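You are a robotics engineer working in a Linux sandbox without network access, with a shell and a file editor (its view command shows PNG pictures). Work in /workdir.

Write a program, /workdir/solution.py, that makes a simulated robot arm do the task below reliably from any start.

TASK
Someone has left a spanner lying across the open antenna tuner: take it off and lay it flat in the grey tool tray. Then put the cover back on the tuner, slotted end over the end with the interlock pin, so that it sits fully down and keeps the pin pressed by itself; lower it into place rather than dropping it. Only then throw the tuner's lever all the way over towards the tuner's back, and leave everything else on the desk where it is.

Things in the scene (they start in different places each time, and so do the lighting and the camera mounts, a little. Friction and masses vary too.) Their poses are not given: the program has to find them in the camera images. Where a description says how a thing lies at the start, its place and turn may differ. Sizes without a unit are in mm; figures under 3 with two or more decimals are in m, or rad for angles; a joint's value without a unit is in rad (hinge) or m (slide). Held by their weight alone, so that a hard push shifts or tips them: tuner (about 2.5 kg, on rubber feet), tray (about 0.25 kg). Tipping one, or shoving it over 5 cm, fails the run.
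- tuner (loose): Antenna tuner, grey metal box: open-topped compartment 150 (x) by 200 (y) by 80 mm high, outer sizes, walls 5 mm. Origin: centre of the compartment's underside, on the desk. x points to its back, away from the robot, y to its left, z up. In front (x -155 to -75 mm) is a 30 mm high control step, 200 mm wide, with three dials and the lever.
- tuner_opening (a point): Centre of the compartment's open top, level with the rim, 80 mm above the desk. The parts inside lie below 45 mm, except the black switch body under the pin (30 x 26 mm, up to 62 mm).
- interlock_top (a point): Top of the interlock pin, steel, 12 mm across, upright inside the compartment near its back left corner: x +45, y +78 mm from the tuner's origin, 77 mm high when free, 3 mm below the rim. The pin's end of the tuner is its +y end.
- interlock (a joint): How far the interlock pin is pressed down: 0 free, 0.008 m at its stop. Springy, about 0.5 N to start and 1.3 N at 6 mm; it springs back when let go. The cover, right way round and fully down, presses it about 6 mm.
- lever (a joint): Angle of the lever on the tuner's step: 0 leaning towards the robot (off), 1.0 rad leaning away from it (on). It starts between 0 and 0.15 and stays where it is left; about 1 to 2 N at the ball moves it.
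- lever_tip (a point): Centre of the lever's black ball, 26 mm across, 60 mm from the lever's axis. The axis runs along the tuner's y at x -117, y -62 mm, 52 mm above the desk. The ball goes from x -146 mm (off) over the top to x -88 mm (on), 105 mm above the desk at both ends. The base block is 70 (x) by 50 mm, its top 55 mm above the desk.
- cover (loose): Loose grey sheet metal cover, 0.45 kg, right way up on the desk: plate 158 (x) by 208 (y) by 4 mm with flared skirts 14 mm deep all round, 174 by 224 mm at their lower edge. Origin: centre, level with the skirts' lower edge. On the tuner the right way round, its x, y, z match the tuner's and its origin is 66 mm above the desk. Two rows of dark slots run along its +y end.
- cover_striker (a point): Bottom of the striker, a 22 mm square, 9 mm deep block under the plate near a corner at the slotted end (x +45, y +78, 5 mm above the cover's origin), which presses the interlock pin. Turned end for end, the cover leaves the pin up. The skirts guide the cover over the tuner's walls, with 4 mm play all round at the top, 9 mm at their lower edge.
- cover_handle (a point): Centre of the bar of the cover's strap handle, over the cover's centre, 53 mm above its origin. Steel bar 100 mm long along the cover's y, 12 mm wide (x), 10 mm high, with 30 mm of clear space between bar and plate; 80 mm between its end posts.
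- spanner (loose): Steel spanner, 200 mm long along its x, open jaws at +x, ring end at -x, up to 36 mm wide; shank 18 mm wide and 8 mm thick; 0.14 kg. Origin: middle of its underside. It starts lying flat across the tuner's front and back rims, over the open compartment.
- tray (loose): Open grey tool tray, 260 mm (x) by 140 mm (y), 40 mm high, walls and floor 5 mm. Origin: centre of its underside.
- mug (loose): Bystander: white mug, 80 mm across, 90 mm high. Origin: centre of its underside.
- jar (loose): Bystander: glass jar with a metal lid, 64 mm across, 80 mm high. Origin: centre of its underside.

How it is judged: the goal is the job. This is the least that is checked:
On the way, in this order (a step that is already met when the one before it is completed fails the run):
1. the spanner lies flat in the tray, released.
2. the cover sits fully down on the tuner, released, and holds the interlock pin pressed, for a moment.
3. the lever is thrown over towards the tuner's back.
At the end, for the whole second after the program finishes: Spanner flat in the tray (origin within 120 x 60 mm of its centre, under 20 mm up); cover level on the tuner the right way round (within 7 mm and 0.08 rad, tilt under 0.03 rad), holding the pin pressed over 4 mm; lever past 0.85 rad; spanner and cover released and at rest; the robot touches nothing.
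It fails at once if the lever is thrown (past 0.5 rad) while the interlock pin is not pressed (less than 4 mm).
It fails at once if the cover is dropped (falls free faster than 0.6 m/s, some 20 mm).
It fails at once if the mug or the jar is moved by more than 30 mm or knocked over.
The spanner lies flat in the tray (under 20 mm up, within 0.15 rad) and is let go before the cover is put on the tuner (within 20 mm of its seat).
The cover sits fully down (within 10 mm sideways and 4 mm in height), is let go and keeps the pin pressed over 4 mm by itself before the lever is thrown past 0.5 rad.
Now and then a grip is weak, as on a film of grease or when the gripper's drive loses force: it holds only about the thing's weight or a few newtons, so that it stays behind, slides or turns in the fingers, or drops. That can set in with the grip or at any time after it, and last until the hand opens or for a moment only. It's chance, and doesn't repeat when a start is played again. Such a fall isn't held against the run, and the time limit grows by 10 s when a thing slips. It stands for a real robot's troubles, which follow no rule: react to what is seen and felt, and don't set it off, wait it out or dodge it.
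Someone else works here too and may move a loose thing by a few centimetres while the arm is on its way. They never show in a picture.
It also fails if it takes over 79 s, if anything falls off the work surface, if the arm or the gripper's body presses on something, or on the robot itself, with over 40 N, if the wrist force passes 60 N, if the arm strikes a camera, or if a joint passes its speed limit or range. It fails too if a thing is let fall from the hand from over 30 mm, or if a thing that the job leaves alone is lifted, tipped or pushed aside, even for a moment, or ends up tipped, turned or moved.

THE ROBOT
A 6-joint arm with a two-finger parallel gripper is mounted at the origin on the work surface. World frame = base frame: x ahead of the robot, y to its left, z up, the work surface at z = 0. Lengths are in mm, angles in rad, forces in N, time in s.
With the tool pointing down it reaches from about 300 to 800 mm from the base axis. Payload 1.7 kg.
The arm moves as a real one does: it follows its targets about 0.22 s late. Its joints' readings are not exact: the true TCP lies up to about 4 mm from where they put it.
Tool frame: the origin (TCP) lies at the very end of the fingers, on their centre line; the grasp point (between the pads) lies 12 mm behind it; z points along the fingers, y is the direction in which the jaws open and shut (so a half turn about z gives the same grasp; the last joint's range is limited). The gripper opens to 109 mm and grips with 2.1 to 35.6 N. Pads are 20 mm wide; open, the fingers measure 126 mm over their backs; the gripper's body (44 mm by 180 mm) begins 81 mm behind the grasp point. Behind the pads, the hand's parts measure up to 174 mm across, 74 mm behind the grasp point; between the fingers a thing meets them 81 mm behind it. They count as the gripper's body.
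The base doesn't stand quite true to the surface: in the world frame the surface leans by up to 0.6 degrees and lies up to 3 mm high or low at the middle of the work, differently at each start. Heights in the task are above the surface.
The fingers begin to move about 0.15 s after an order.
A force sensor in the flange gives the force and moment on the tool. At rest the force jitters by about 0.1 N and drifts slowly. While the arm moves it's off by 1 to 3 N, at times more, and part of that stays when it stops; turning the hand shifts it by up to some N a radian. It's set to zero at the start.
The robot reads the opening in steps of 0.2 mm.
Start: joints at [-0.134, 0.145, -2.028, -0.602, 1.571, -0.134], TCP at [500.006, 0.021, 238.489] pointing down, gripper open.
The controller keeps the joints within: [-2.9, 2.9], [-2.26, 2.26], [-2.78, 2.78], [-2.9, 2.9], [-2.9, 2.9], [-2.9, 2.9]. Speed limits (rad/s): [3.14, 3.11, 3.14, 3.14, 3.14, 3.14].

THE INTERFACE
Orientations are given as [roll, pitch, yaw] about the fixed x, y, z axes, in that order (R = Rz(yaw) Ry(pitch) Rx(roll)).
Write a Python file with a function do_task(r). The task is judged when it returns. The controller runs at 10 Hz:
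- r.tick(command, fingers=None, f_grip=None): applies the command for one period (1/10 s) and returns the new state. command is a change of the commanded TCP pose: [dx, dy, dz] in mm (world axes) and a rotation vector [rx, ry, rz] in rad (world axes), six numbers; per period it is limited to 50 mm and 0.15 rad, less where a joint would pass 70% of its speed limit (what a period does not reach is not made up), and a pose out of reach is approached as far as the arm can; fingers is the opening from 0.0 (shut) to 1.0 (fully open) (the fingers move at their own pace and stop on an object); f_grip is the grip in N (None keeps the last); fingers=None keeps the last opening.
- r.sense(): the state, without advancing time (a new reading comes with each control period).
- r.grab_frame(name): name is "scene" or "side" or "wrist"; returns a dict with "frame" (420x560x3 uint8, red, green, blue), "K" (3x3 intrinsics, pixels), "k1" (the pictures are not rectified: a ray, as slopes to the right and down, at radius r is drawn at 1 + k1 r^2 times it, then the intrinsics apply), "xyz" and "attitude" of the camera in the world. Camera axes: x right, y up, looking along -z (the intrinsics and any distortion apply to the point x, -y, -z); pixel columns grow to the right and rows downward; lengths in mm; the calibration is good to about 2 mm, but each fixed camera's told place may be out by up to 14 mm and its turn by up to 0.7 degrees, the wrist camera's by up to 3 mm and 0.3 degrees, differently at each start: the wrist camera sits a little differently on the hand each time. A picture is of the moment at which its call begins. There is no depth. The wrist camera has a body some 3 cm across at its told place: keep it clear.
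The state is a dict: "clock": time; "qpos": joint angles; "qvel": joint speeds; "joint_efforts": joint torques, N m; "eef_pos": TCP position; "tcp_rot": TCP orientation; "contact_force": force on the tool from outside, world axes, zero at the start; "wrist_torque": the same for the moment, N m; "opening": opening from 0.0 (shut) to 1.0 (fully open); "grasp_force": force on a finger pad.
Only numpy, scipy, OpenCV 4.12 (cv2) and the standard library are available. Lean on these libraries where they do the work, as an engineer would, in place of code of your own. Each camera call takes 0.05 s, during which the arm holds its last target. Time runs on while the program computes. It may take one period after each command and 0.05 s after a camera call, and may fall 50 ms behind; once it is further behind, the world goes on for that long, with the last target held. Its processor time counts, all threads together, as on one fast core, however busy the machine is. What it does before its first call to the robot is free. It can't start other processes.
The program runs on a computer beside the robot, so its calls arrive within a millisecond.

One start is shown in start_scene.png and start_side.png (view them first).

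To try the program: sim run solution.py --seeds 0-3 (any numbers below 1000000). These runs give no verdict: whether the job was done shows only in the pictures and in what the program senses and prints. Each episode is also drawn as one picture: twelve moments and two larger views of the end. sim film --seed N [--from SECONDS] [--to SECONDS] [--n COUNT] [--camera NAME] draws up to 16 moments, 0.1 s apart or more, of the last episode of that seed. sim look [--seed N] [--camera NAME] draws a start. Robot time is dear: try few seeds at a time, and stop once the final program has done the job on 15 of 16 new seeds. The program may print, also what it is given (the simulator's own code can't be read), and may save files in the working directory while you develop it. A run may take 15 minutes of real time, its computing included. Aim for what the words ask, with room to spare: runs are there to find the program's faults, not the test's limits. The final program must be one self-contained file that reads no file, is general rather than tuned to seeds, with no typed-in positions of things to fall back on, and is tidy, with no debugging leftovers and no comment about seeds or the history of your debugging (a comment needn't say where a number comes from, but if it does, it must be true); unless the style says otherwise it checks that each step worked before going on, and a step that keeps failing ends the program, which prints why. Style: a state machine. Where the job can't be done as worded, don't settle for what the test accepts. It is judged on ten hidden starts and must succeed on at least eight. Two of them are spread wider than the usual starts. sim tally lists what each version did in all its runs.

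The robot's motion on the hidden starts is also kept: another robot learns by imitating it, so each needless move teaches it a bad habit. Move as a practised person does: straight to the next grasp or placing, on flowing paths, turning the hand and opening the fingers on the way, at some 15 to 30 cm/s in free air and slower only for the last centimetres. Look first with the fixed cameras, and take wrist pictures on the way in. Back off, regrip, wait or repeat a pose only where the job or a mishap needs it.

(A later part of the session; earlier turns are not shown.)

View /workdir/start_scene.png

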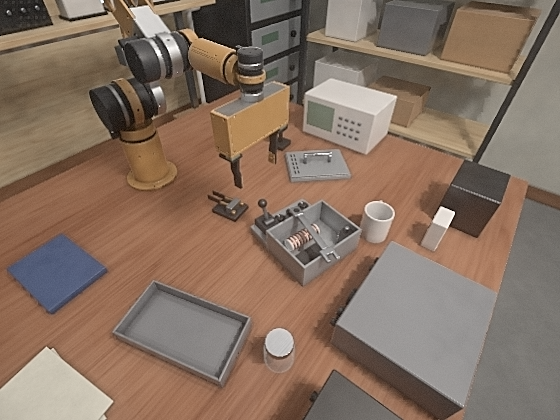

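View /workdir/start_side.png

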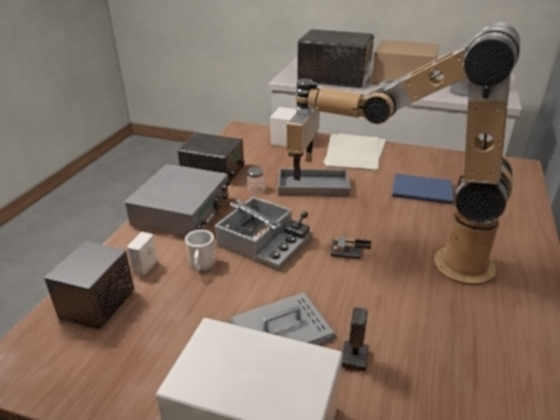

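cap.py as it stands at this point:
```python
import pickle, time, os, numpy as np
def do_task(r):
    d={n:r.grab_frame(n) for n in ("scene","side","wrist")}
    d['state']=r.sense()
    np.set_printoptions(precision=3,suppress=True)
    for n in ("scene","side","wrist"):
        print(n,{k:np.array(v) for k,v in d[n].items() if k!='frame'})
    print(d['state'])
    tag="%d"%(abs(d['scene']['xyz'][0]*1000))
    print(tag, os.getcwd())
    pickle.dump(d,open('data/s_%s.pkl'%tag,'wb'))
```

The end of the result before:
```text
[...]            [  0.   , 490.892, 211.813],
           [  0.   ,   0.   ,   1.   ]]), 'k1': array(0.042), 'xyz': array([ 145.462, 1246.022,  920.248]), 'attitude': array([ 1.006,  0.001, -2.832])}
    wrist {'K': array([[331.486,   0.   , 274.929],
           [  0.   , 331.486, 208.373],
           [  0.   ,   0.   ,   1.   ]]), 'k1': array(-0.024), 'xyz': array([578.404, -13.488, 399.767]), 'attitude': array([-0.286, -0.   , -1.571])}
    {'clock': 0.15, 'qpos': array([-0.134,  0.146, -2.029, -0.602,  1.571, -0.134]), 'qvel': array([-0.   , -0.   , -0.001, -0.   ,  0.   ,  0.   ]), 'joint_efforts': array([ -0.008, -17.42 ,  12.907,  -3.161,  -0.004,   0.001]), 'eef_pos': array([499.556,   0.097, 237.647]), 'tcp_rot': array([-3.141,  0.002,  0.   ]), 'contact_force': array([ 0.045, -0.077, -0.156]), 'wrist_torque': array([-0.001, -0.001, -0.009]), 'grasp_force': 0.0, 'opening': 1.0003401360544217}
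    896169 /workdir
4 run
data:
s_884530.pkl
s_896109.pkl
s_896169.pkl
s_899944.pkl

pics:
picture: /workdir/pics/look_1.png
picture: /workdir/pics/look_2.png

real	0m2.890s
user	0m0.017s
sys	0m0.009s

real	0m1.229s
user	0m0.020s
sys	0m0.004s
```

```bash
cd /workdir; mv data/s_884530.pkl data/s0.pkl; mv data/s_896109.pkl data/s1.pkl; mv data/s_899944.pkl data/s2.pkl; mv data/s_896169.pkl data/s3.pkl
cat > cap.py <<'E'
import pickle
def do_task(r):
    d={n:r.grab_frame(n) for n in ("scene","side","wrist")}
    d['state']=r.sense()
    tag="%d"%(abs(d['scene']['xyz'][0]*1000))
    print("TAG",tag)
    pickle.dump(d,open('data/s_%s.pkl'%tag,'wb'))
E
sim run cap.py --seeds 4-23 | awk '/^seed/{s=$2; sub(":","",s)} /TAG/{system("mv data/s_"$2".pkl data/s"s".pkl")}'; ls data
cat > mont.py <<'E'
import pickle,cv2,numpy as np,sys
def mont(ims,c):
    while len(ims)%c: ims.append(np.zeros_like(ims[0]))
    return np.vstack([np.hstack(ims[i:i+c]) for i in range(0,len(ims),c)])
if __name__=="__main__":
  for n in ('scene','side','wrist'):
    for k in range(2):
        ims=[pickle.load(open(f'data/s{i}.pkl','rb'))[n]['frame'][:,:,::-1] for i in range(12*k,12*k+12)]
        cv2.imwrite(f'pics/m_{n}{k}.png',mont(ims,3))
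E
python3 mont.py
```

View /workdir/pics/m_scene0.png

View /workdir/pics/m_side0.png

View /workdir/pics/m_wrist0.png

View /workdir/pics/m_scene1.png

```text
s0.pkl
s1.pkl
s10.pkl
s11.pkl
s12.pkl
s13.pkl
s14.pkl
s15.pkl
s16.pkl
s17.pkl
s18.pkl
s19.pkl
s2.pkl
s20.pkl
s21.pkl
s22.pkl
s23.pkl
s3.pkl
s4.pkl
s5.pkl
s6.pkl
s7.pkl
s8.pkl
s9.pkl
```

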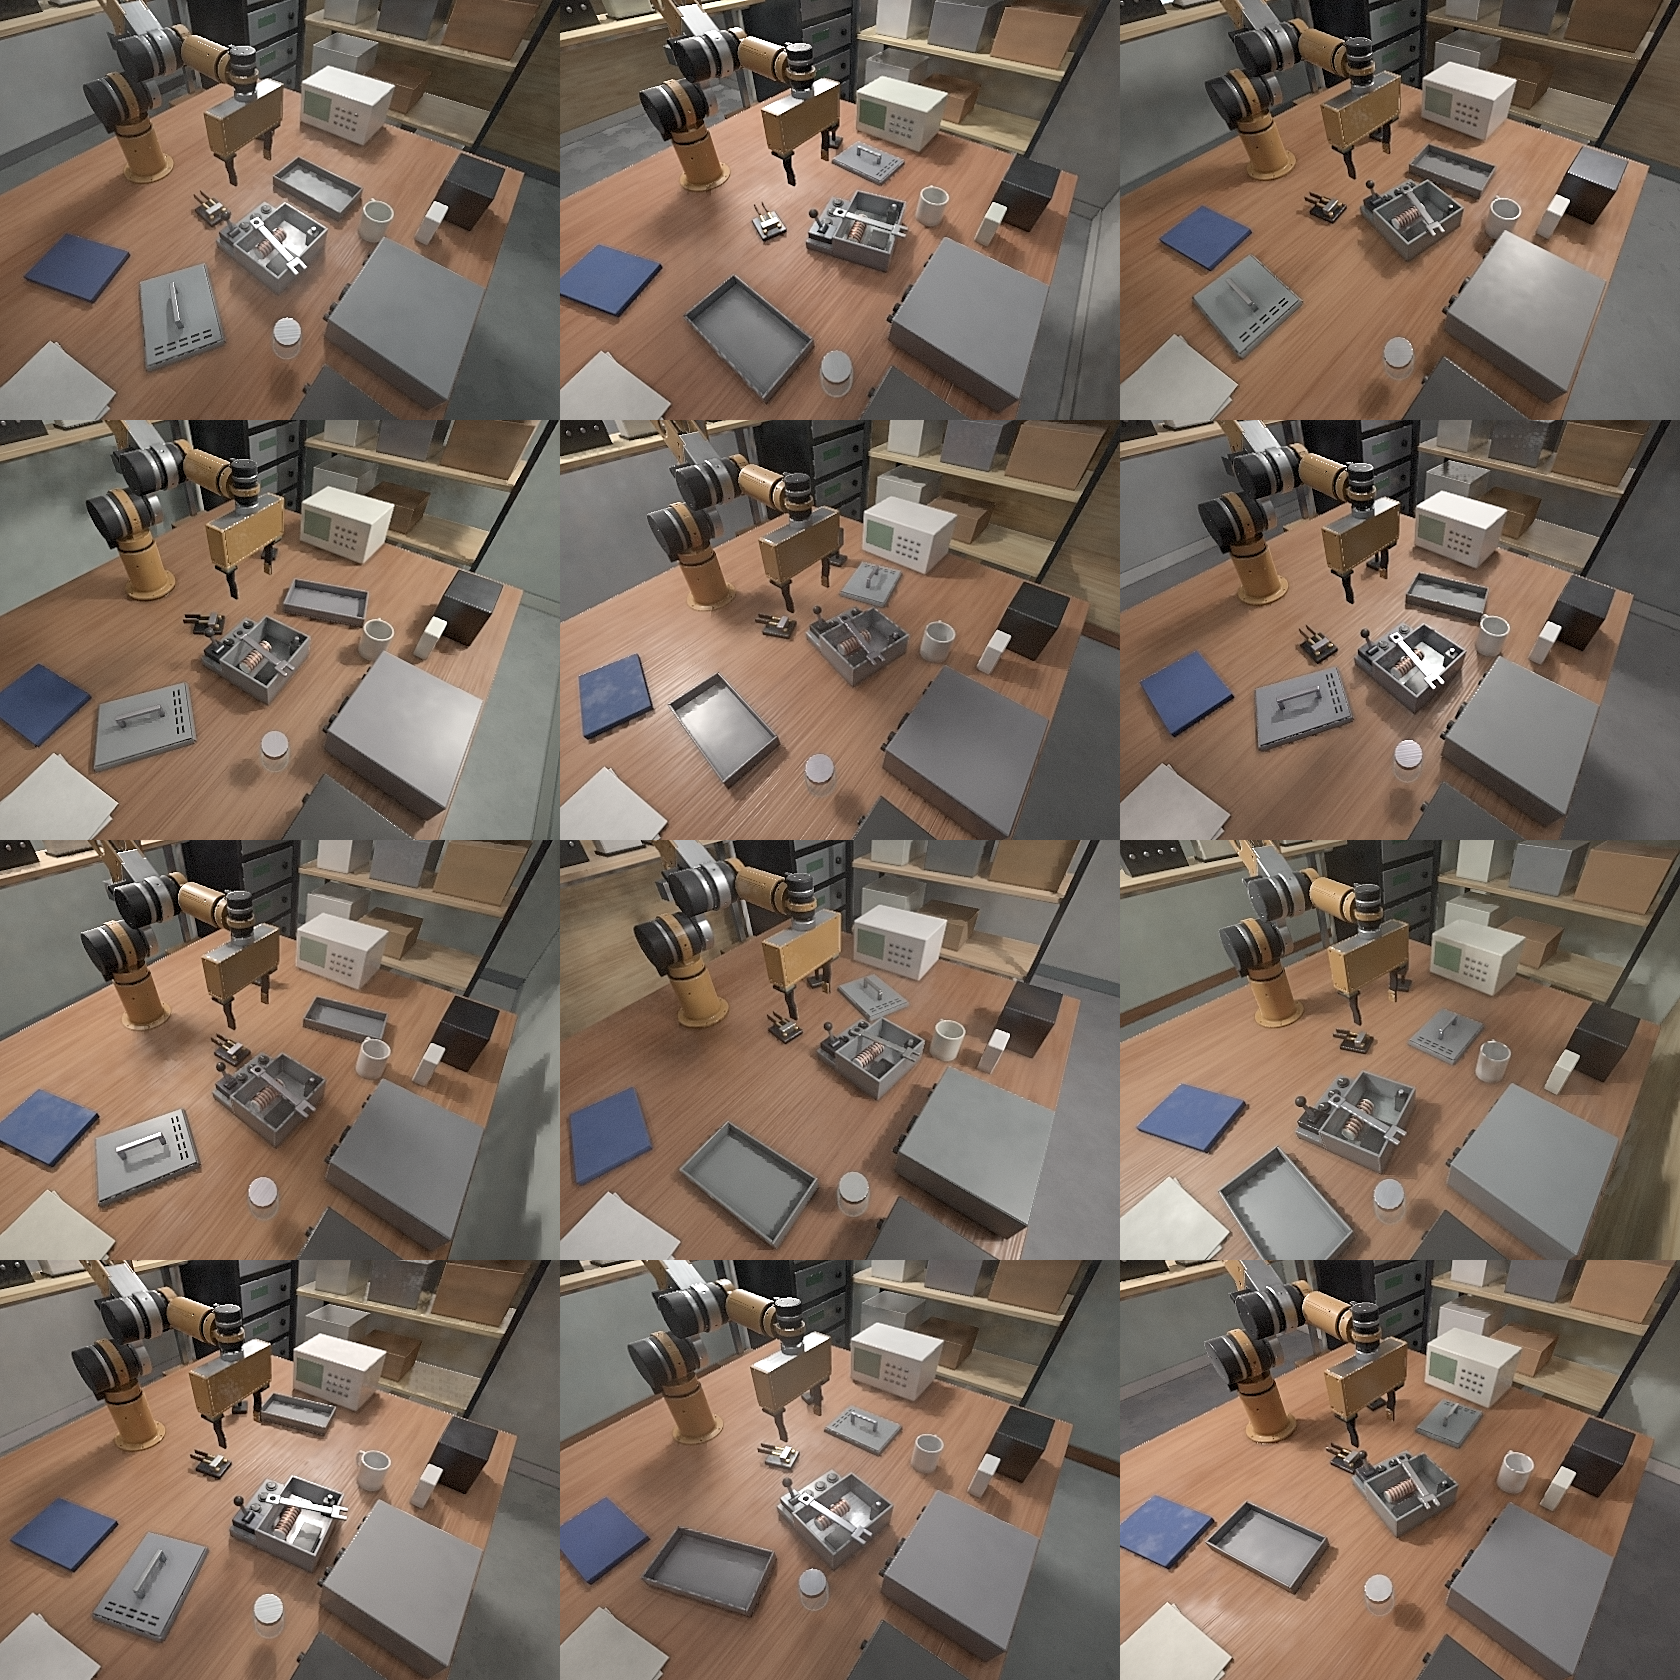

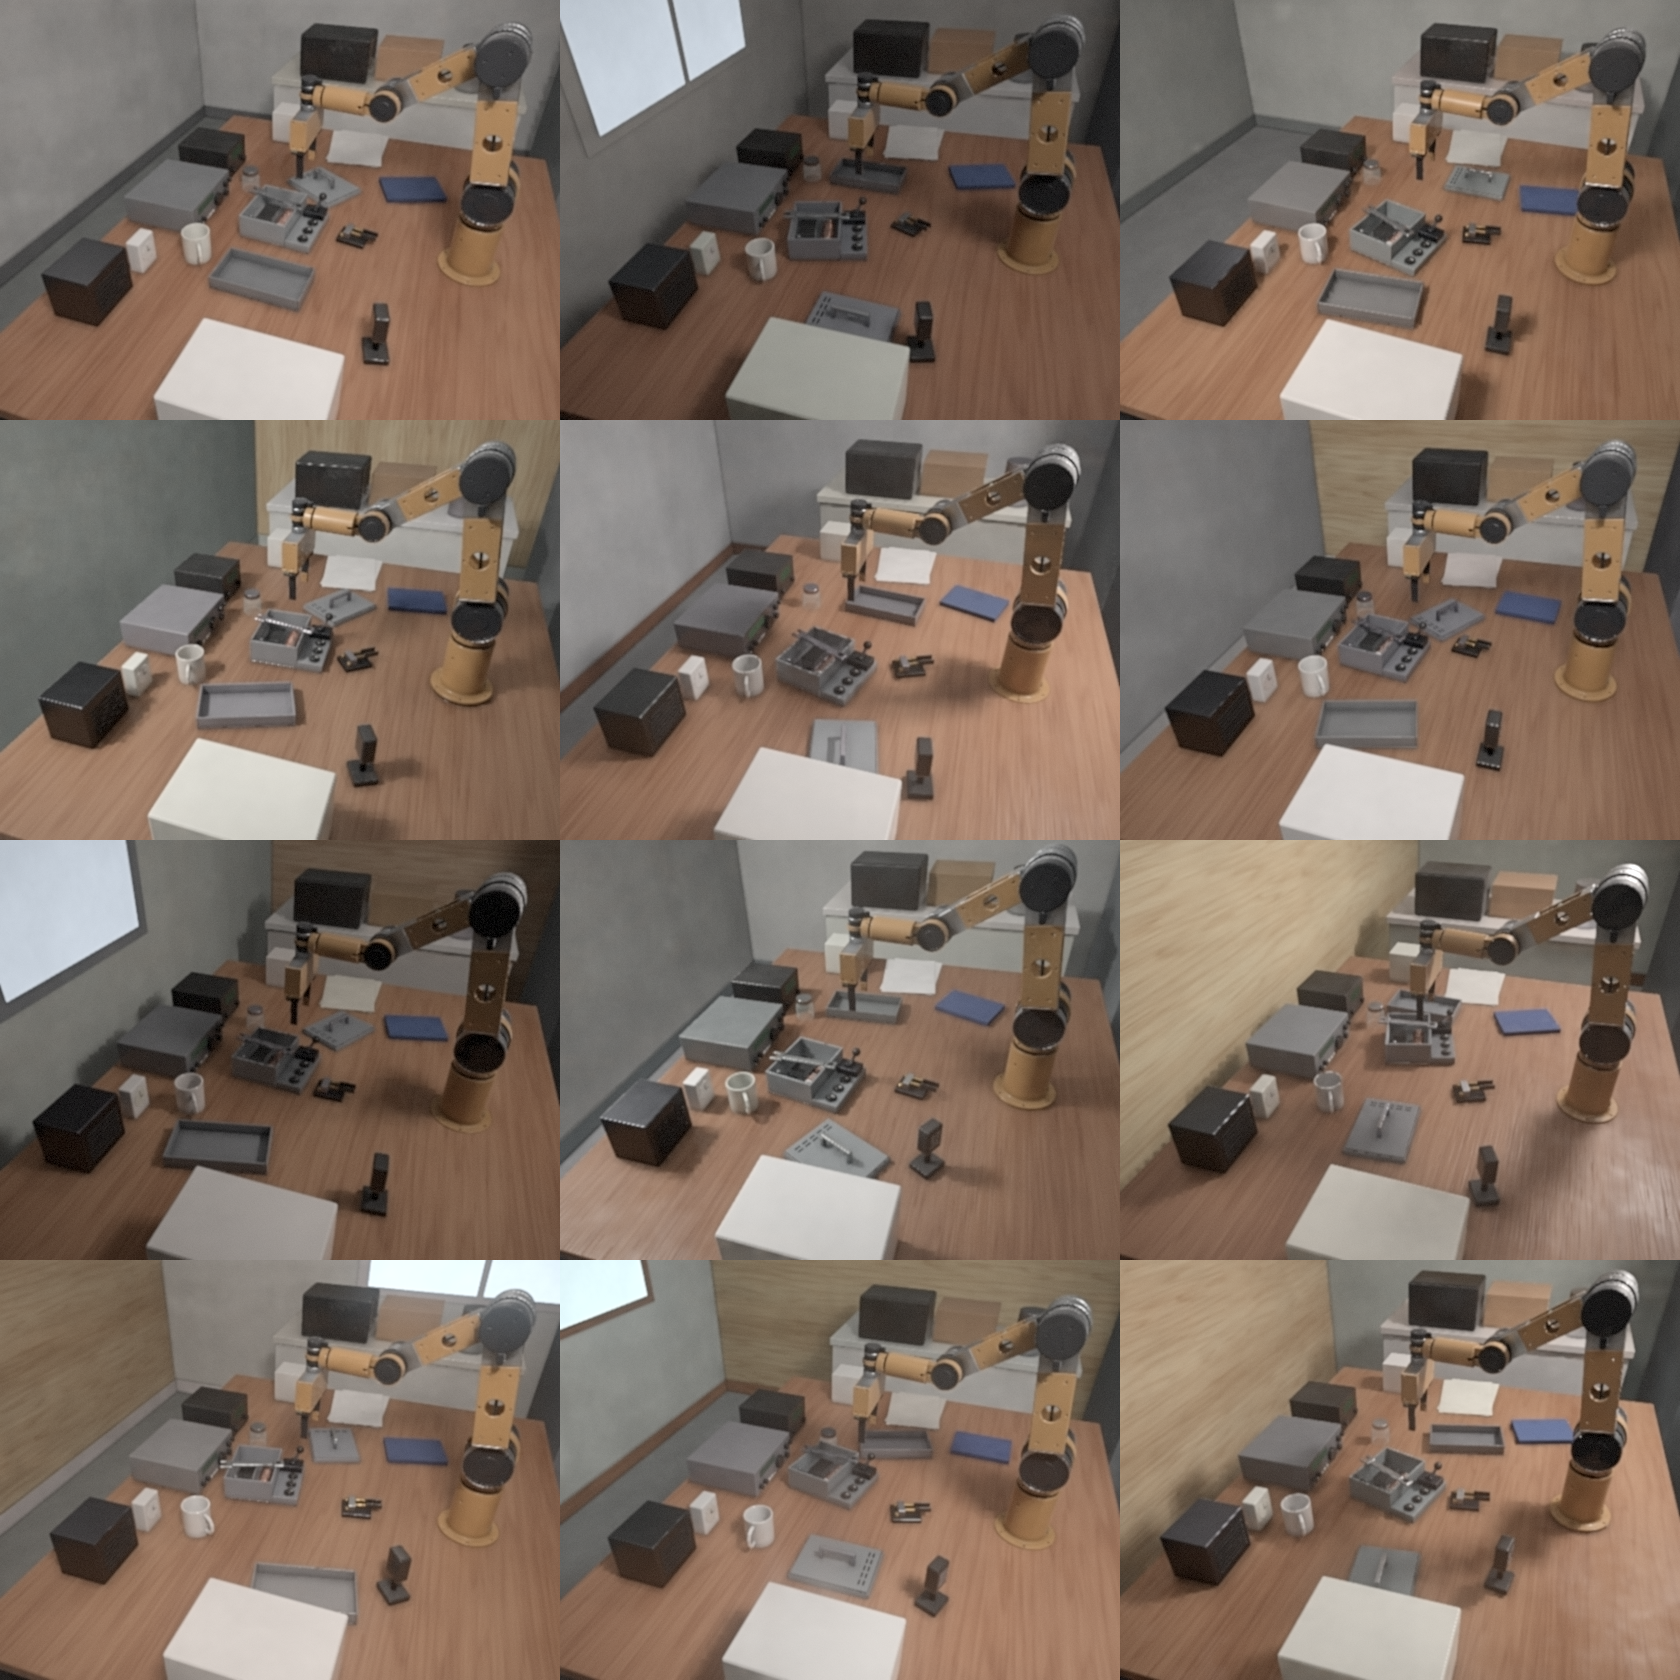

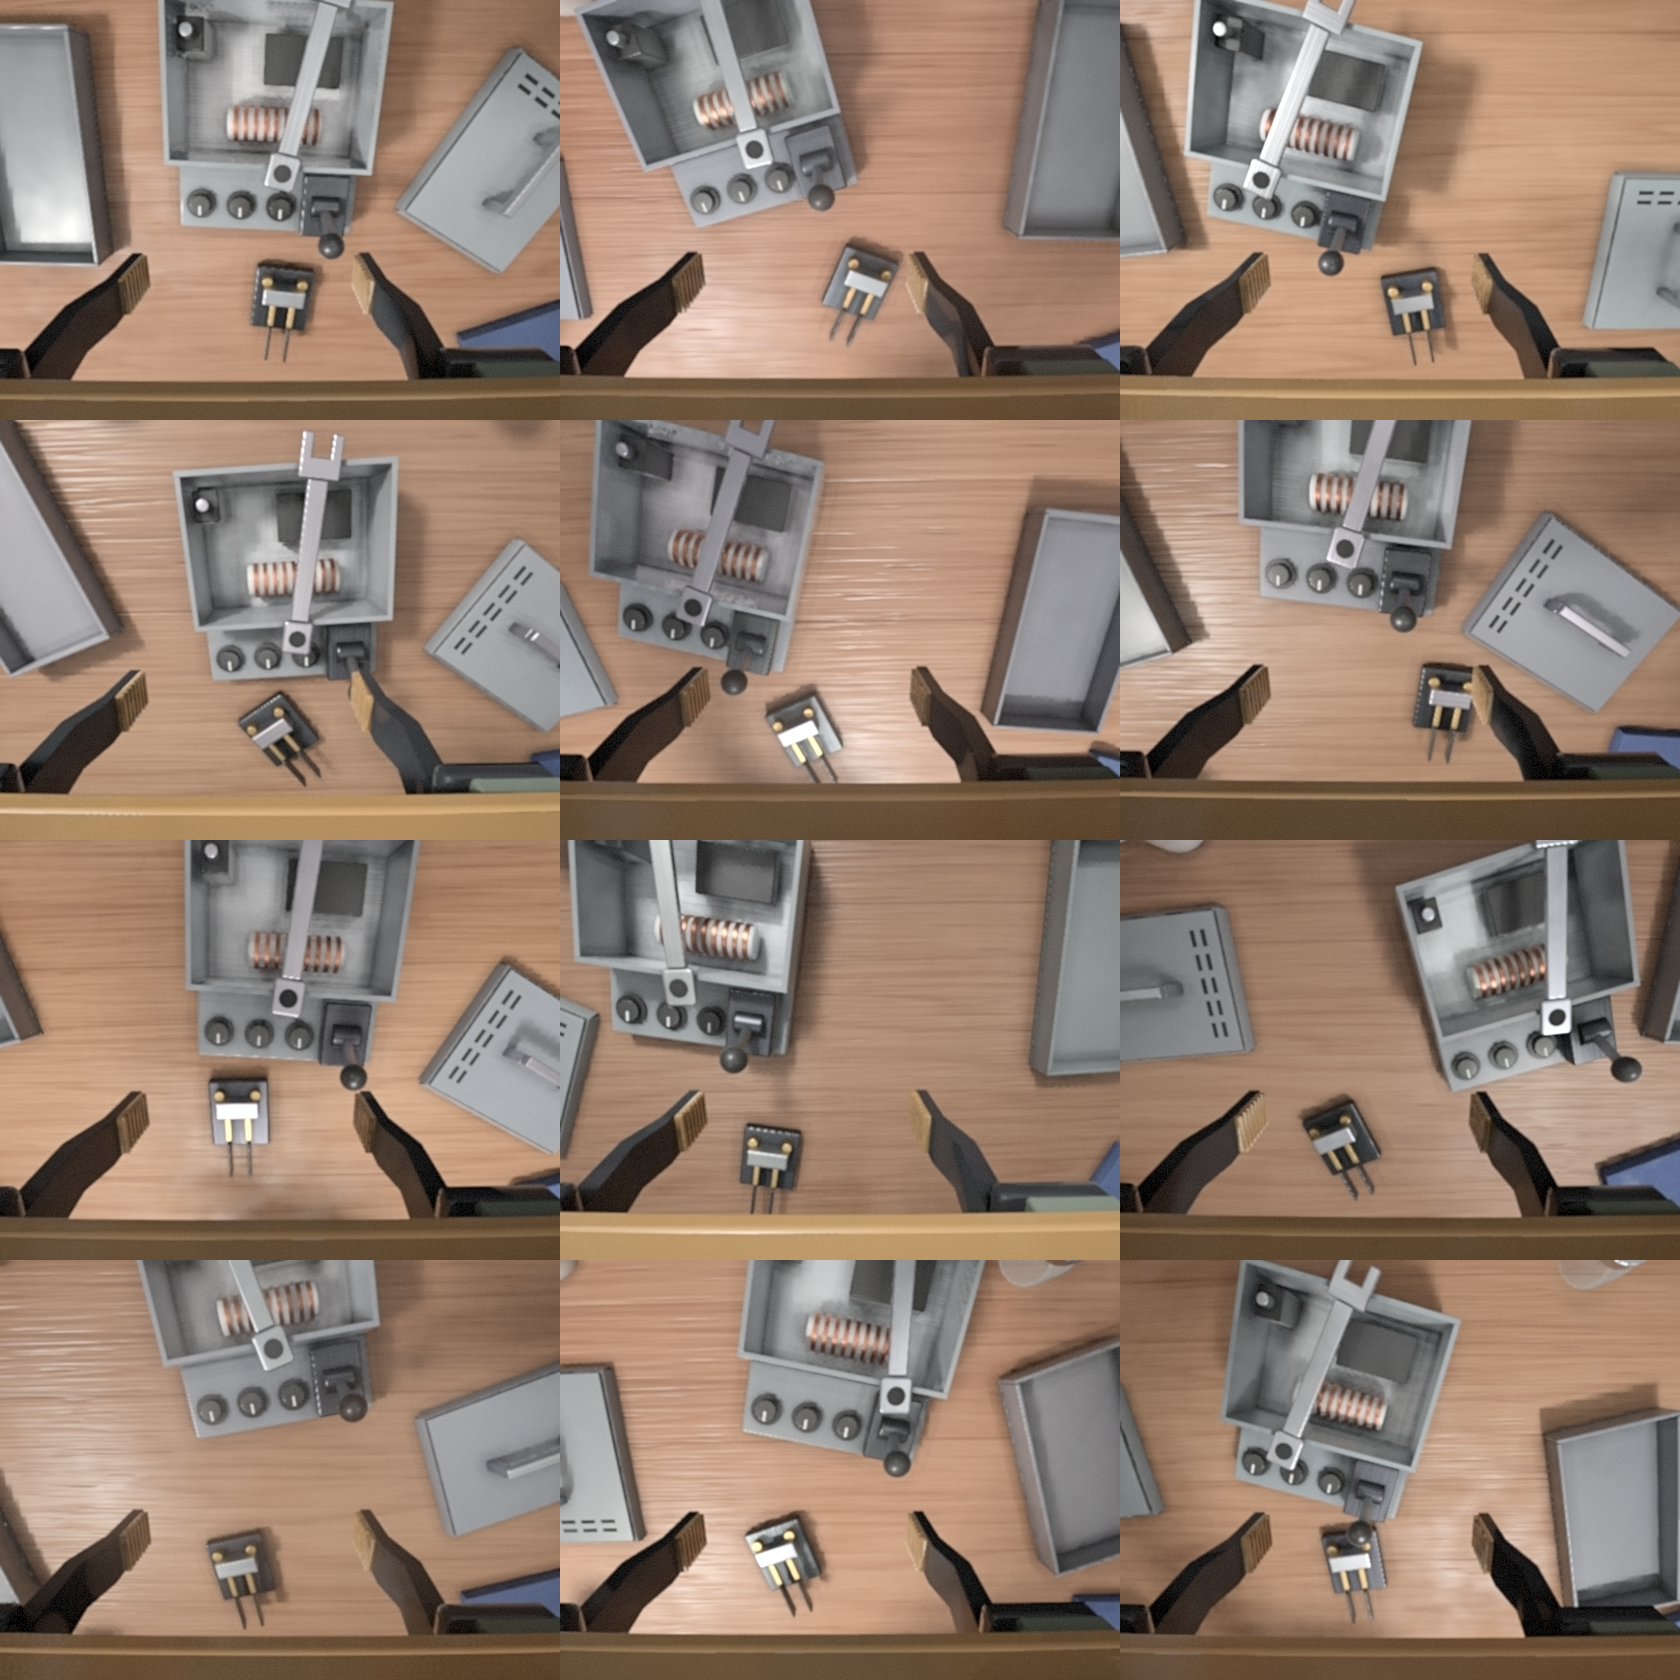

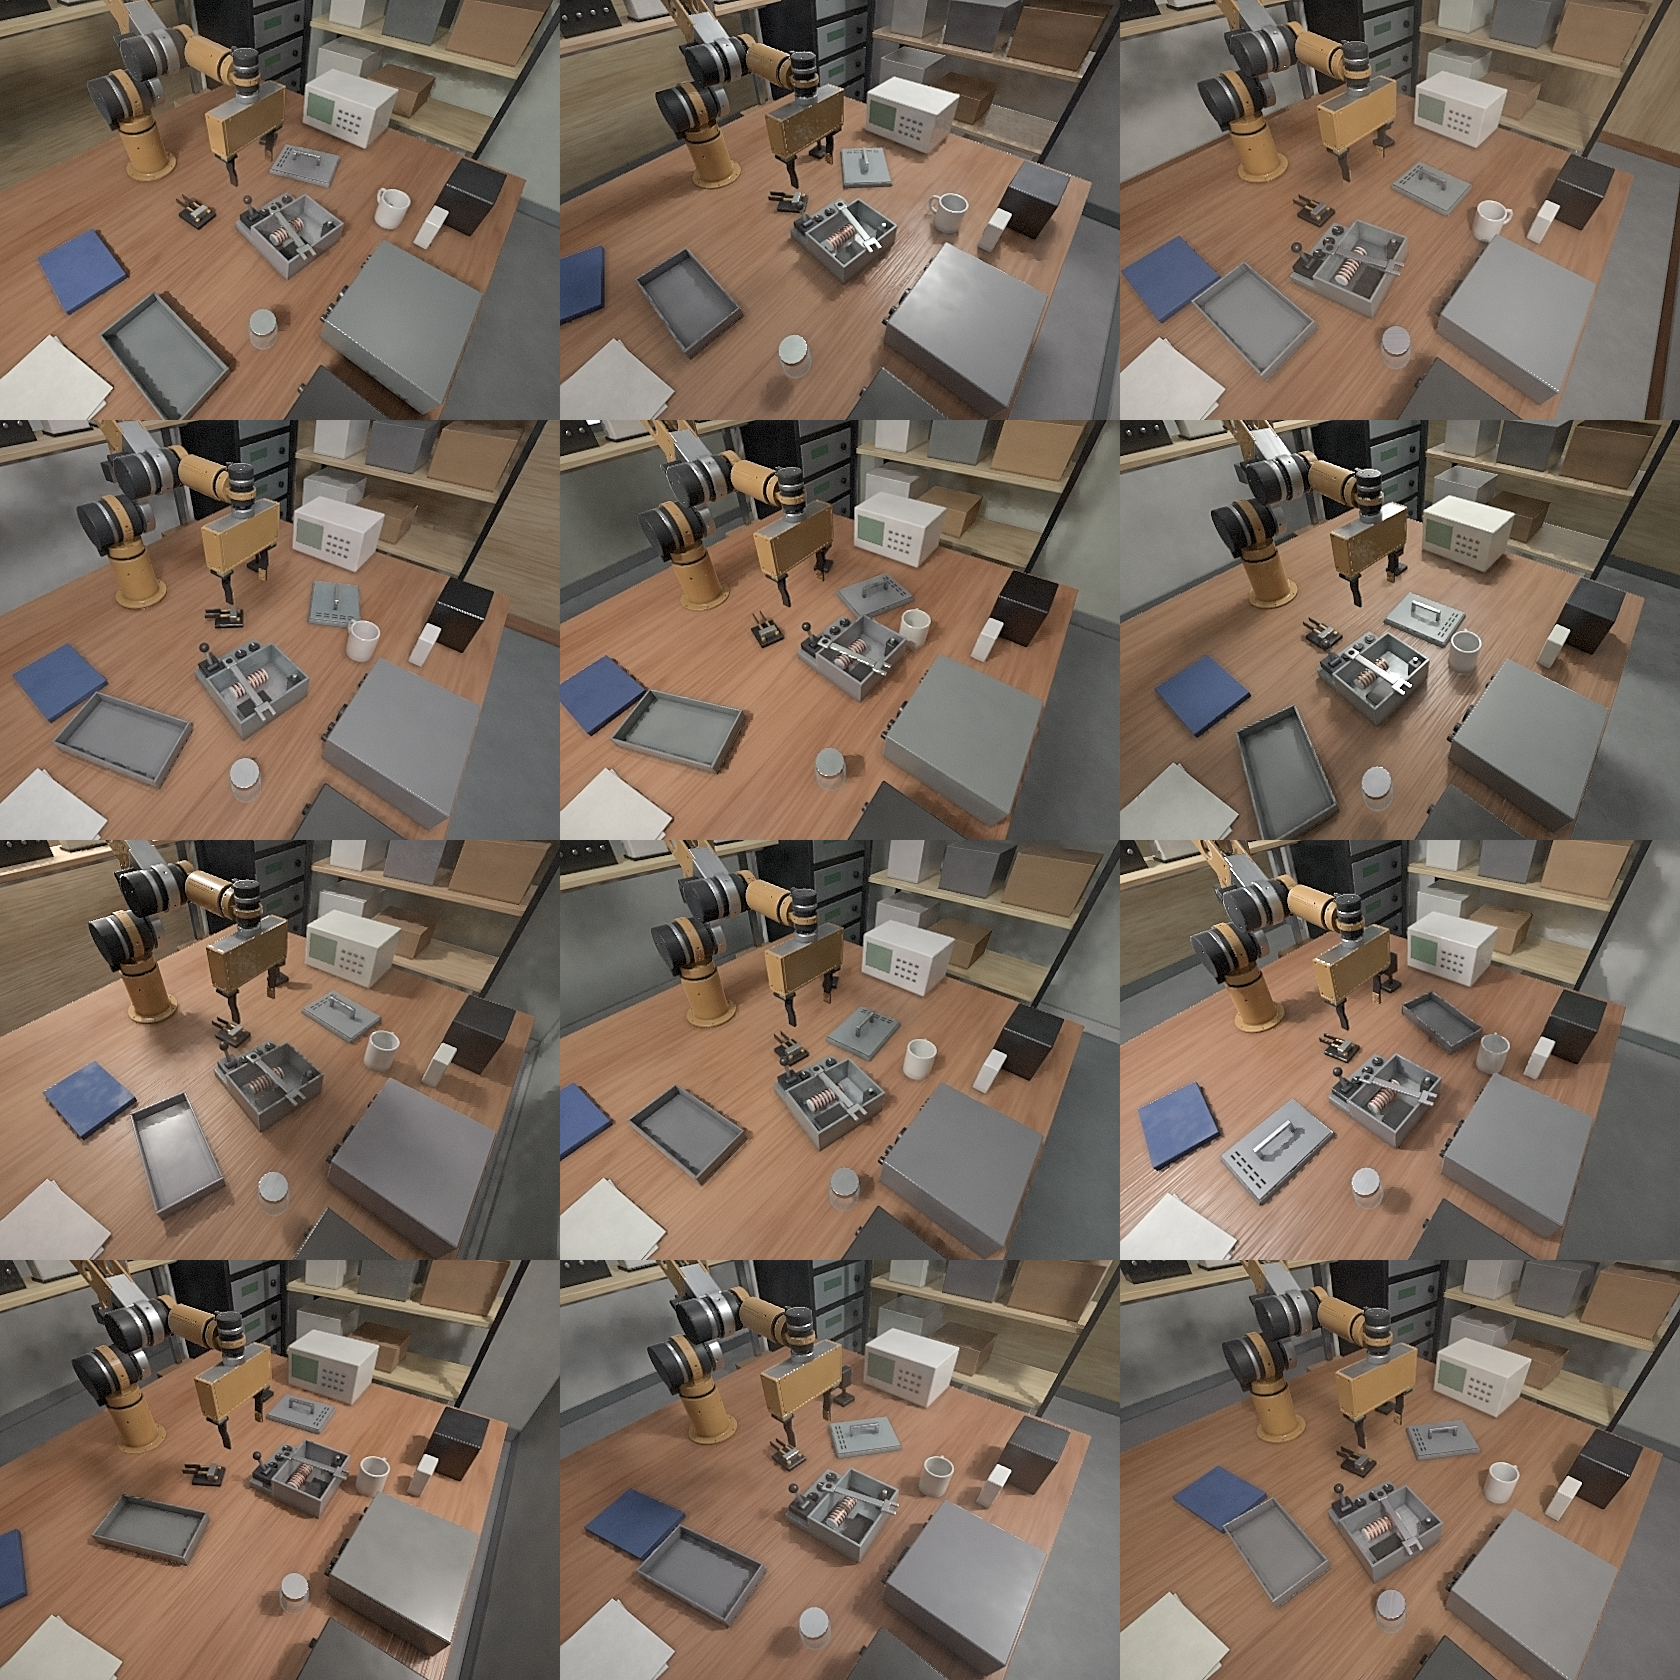

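```bash
cd /workdir; cat > z.py <<'E'
import pickle,cv2,numpy as np
from mont import mont
L=lambda i,n:pickle.load(open(f'data/s{i}.pkl','rb'))[n]['frame'][:,:,::-1]
Z=lambda im,x,y,s:cv2.resize(im[y:y+s,x:x+s],(840,840),interpolation=cv2.INTER_CUBIC)
cv2.imwrite('pics/z.png',mont([Z(L(3,'wrist'),150,0,280),Z(L(5,'wrist'),320,70,240),Z(L(3,'scene'),80,170,240),Z(L(11,'wrist'),320,130,240)],2))
E
python3 z.py
```

View /workdir/pics/z.png

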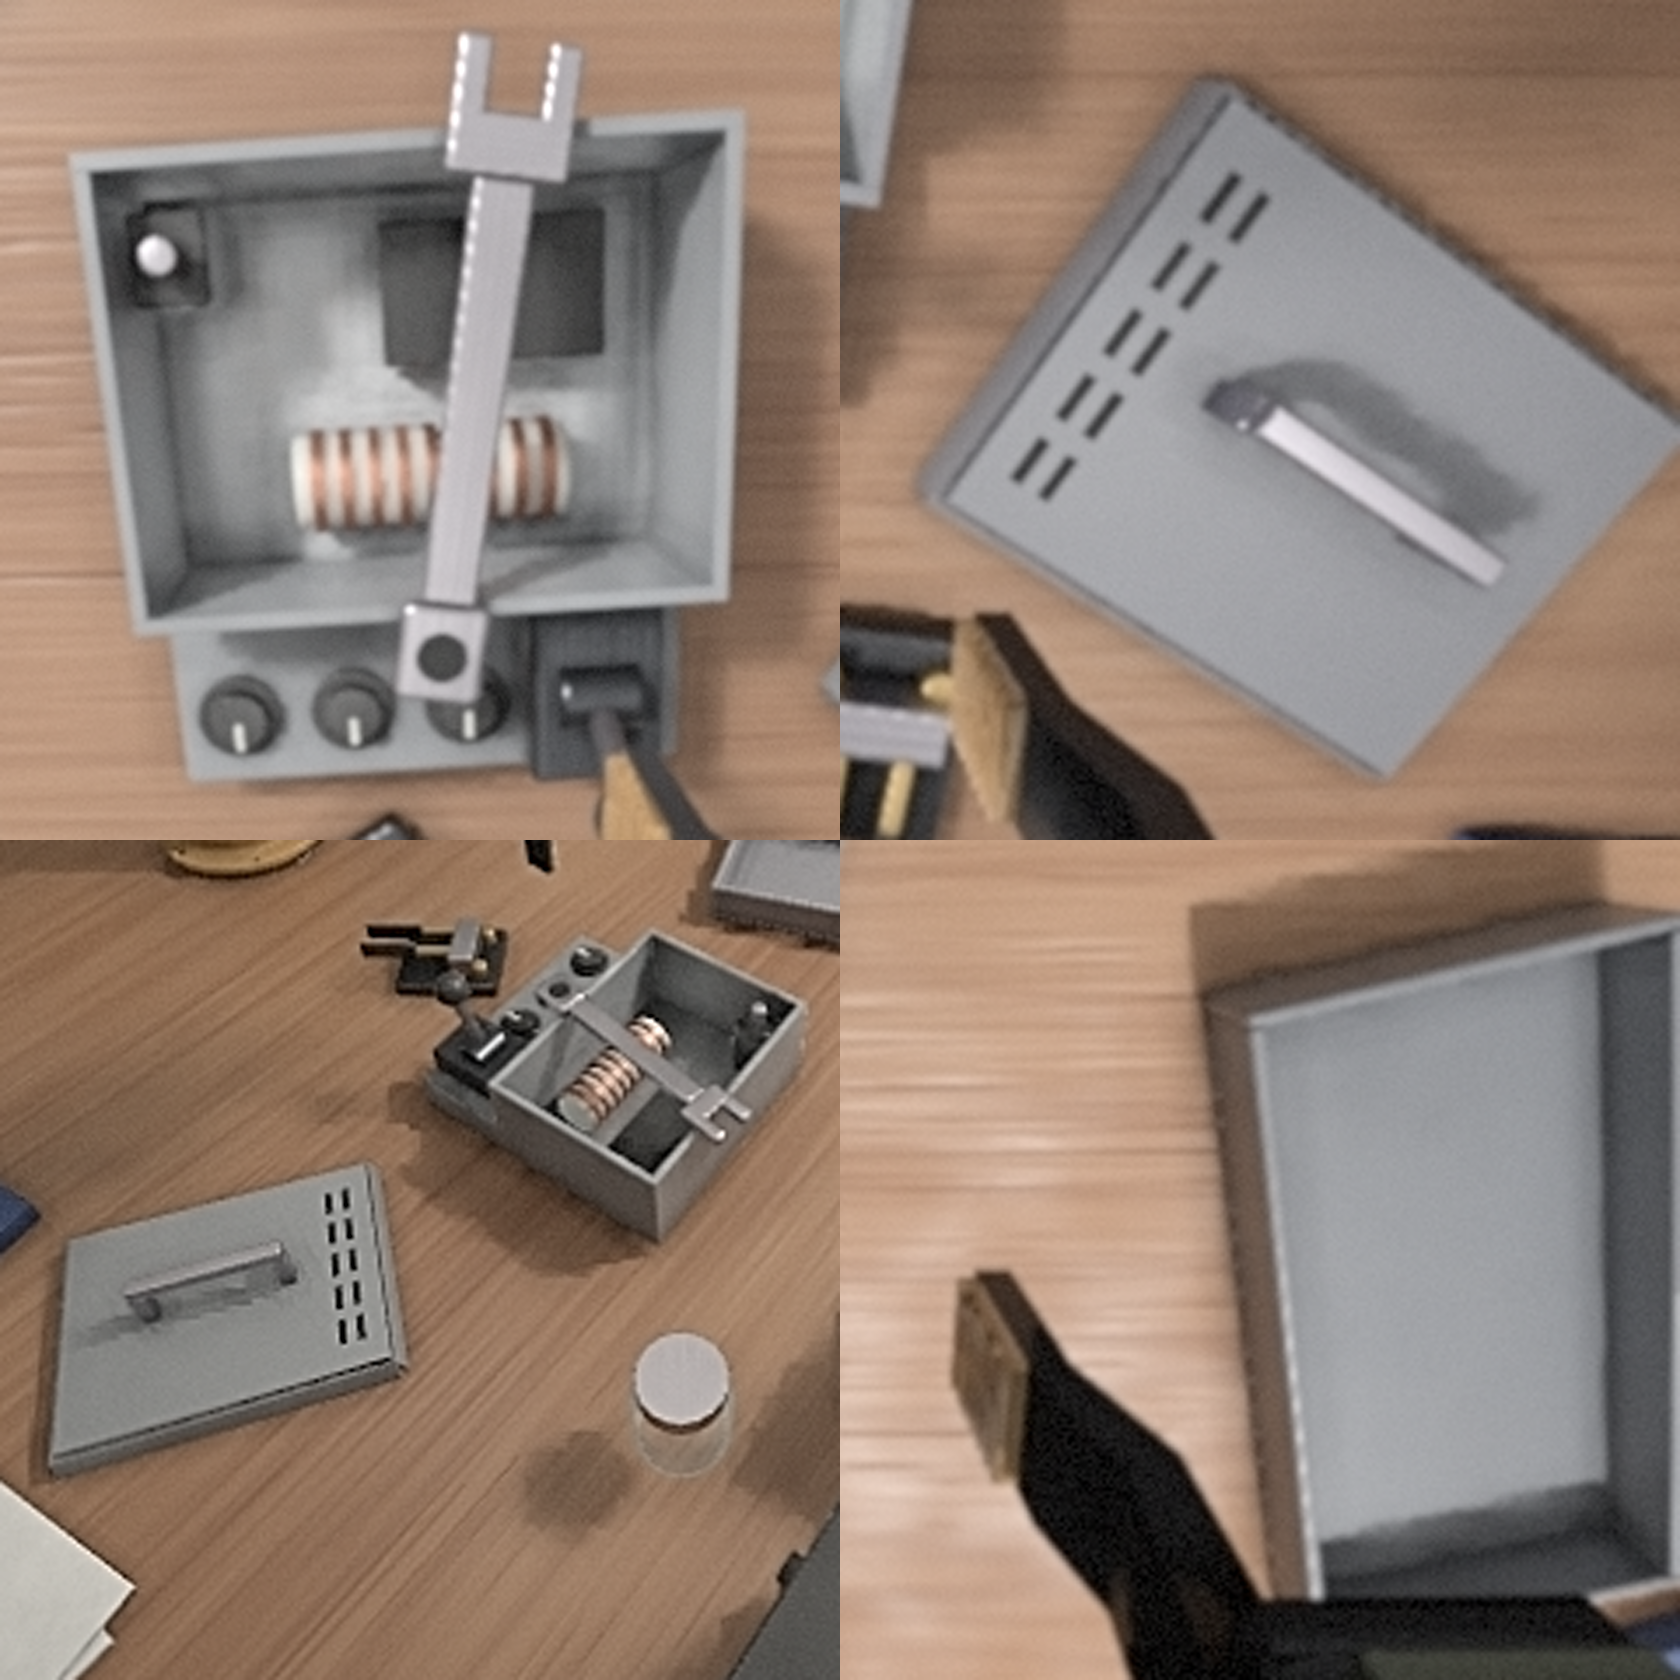

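```bash
cd /workdir; cat > z.py <<'E'
import pickle,cv2,numpy as np
from mont import mont
from scipy.spatial.transform import Rotation as Ro
L=lambda i,n:pickle.load(open(f'data/s{i}.pkl','rb'))[n]
def proj(f,P):
    c=(P-f['xyz'])@Ro.from_euler('xyz',f['attitude']).as_matrix()*[1,-1,-1]
    s=c[...,:2]/c[...,2:]; s=s*(1+f['k1']*(s**2).sum(-1,keepdims=True)); K=np.array(f['K'])
    return (s*K[0,0]+K[:2,2]).astype(np.float32)
def rect(f,cx,cy,z,half,n=840,g=10):
    a=np.linspace(half,-half,n); X,Y=np.meshgrid(cx+a,cy+a,indexing='ij')
    im=cv2.remap(f['frame'][:,:,::-1],proj(f,np.dstack([X,Y,X*0+z])),None,cv2.INTER_CUBIC)
    for v in range(-1000,1100,g):
        p=int((cx+half-v)/2/half*n); q=int((cy+half-v)/2/half*n)
        cv2.putText(im,'-%d'%v,(0,p+4),0,.35,(0,255,0)); cv2.line(im,(q,0),(q,8),(0,255,0)); cv2.putText(im,'%d'%v,(q-8,20),0,.3,(0,255,0))
    return im
cv2.imwrite('pics/z.png',mont([rect(L(3,'wrist'),560,-30,88,140),rect(L(5,'wrist'),490,-220,18,140),rect(L(4,'scene'),500,0,0,700,g=100),rect(L(4,'side'),500,0,0,700,g=100)],2))
f=L(3,'side')
from scipy.optimize import least_squares as ls
s=ls(lambda p:np.r_[proj(f,np.array([p[0],p[1],0.]))-[363,355],proj(f,np.array(p))-[366,309]].astype(float),[250,450,100],diff_step=1e-3);print(s.x,s.fun)
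E
python3 z.py
```

View /workdir/pics/z.png

```text
[216.06003194 415.23062744 147.40743382] [-1.23309326 -0.14428711  1.15240479  0.13668823]
```

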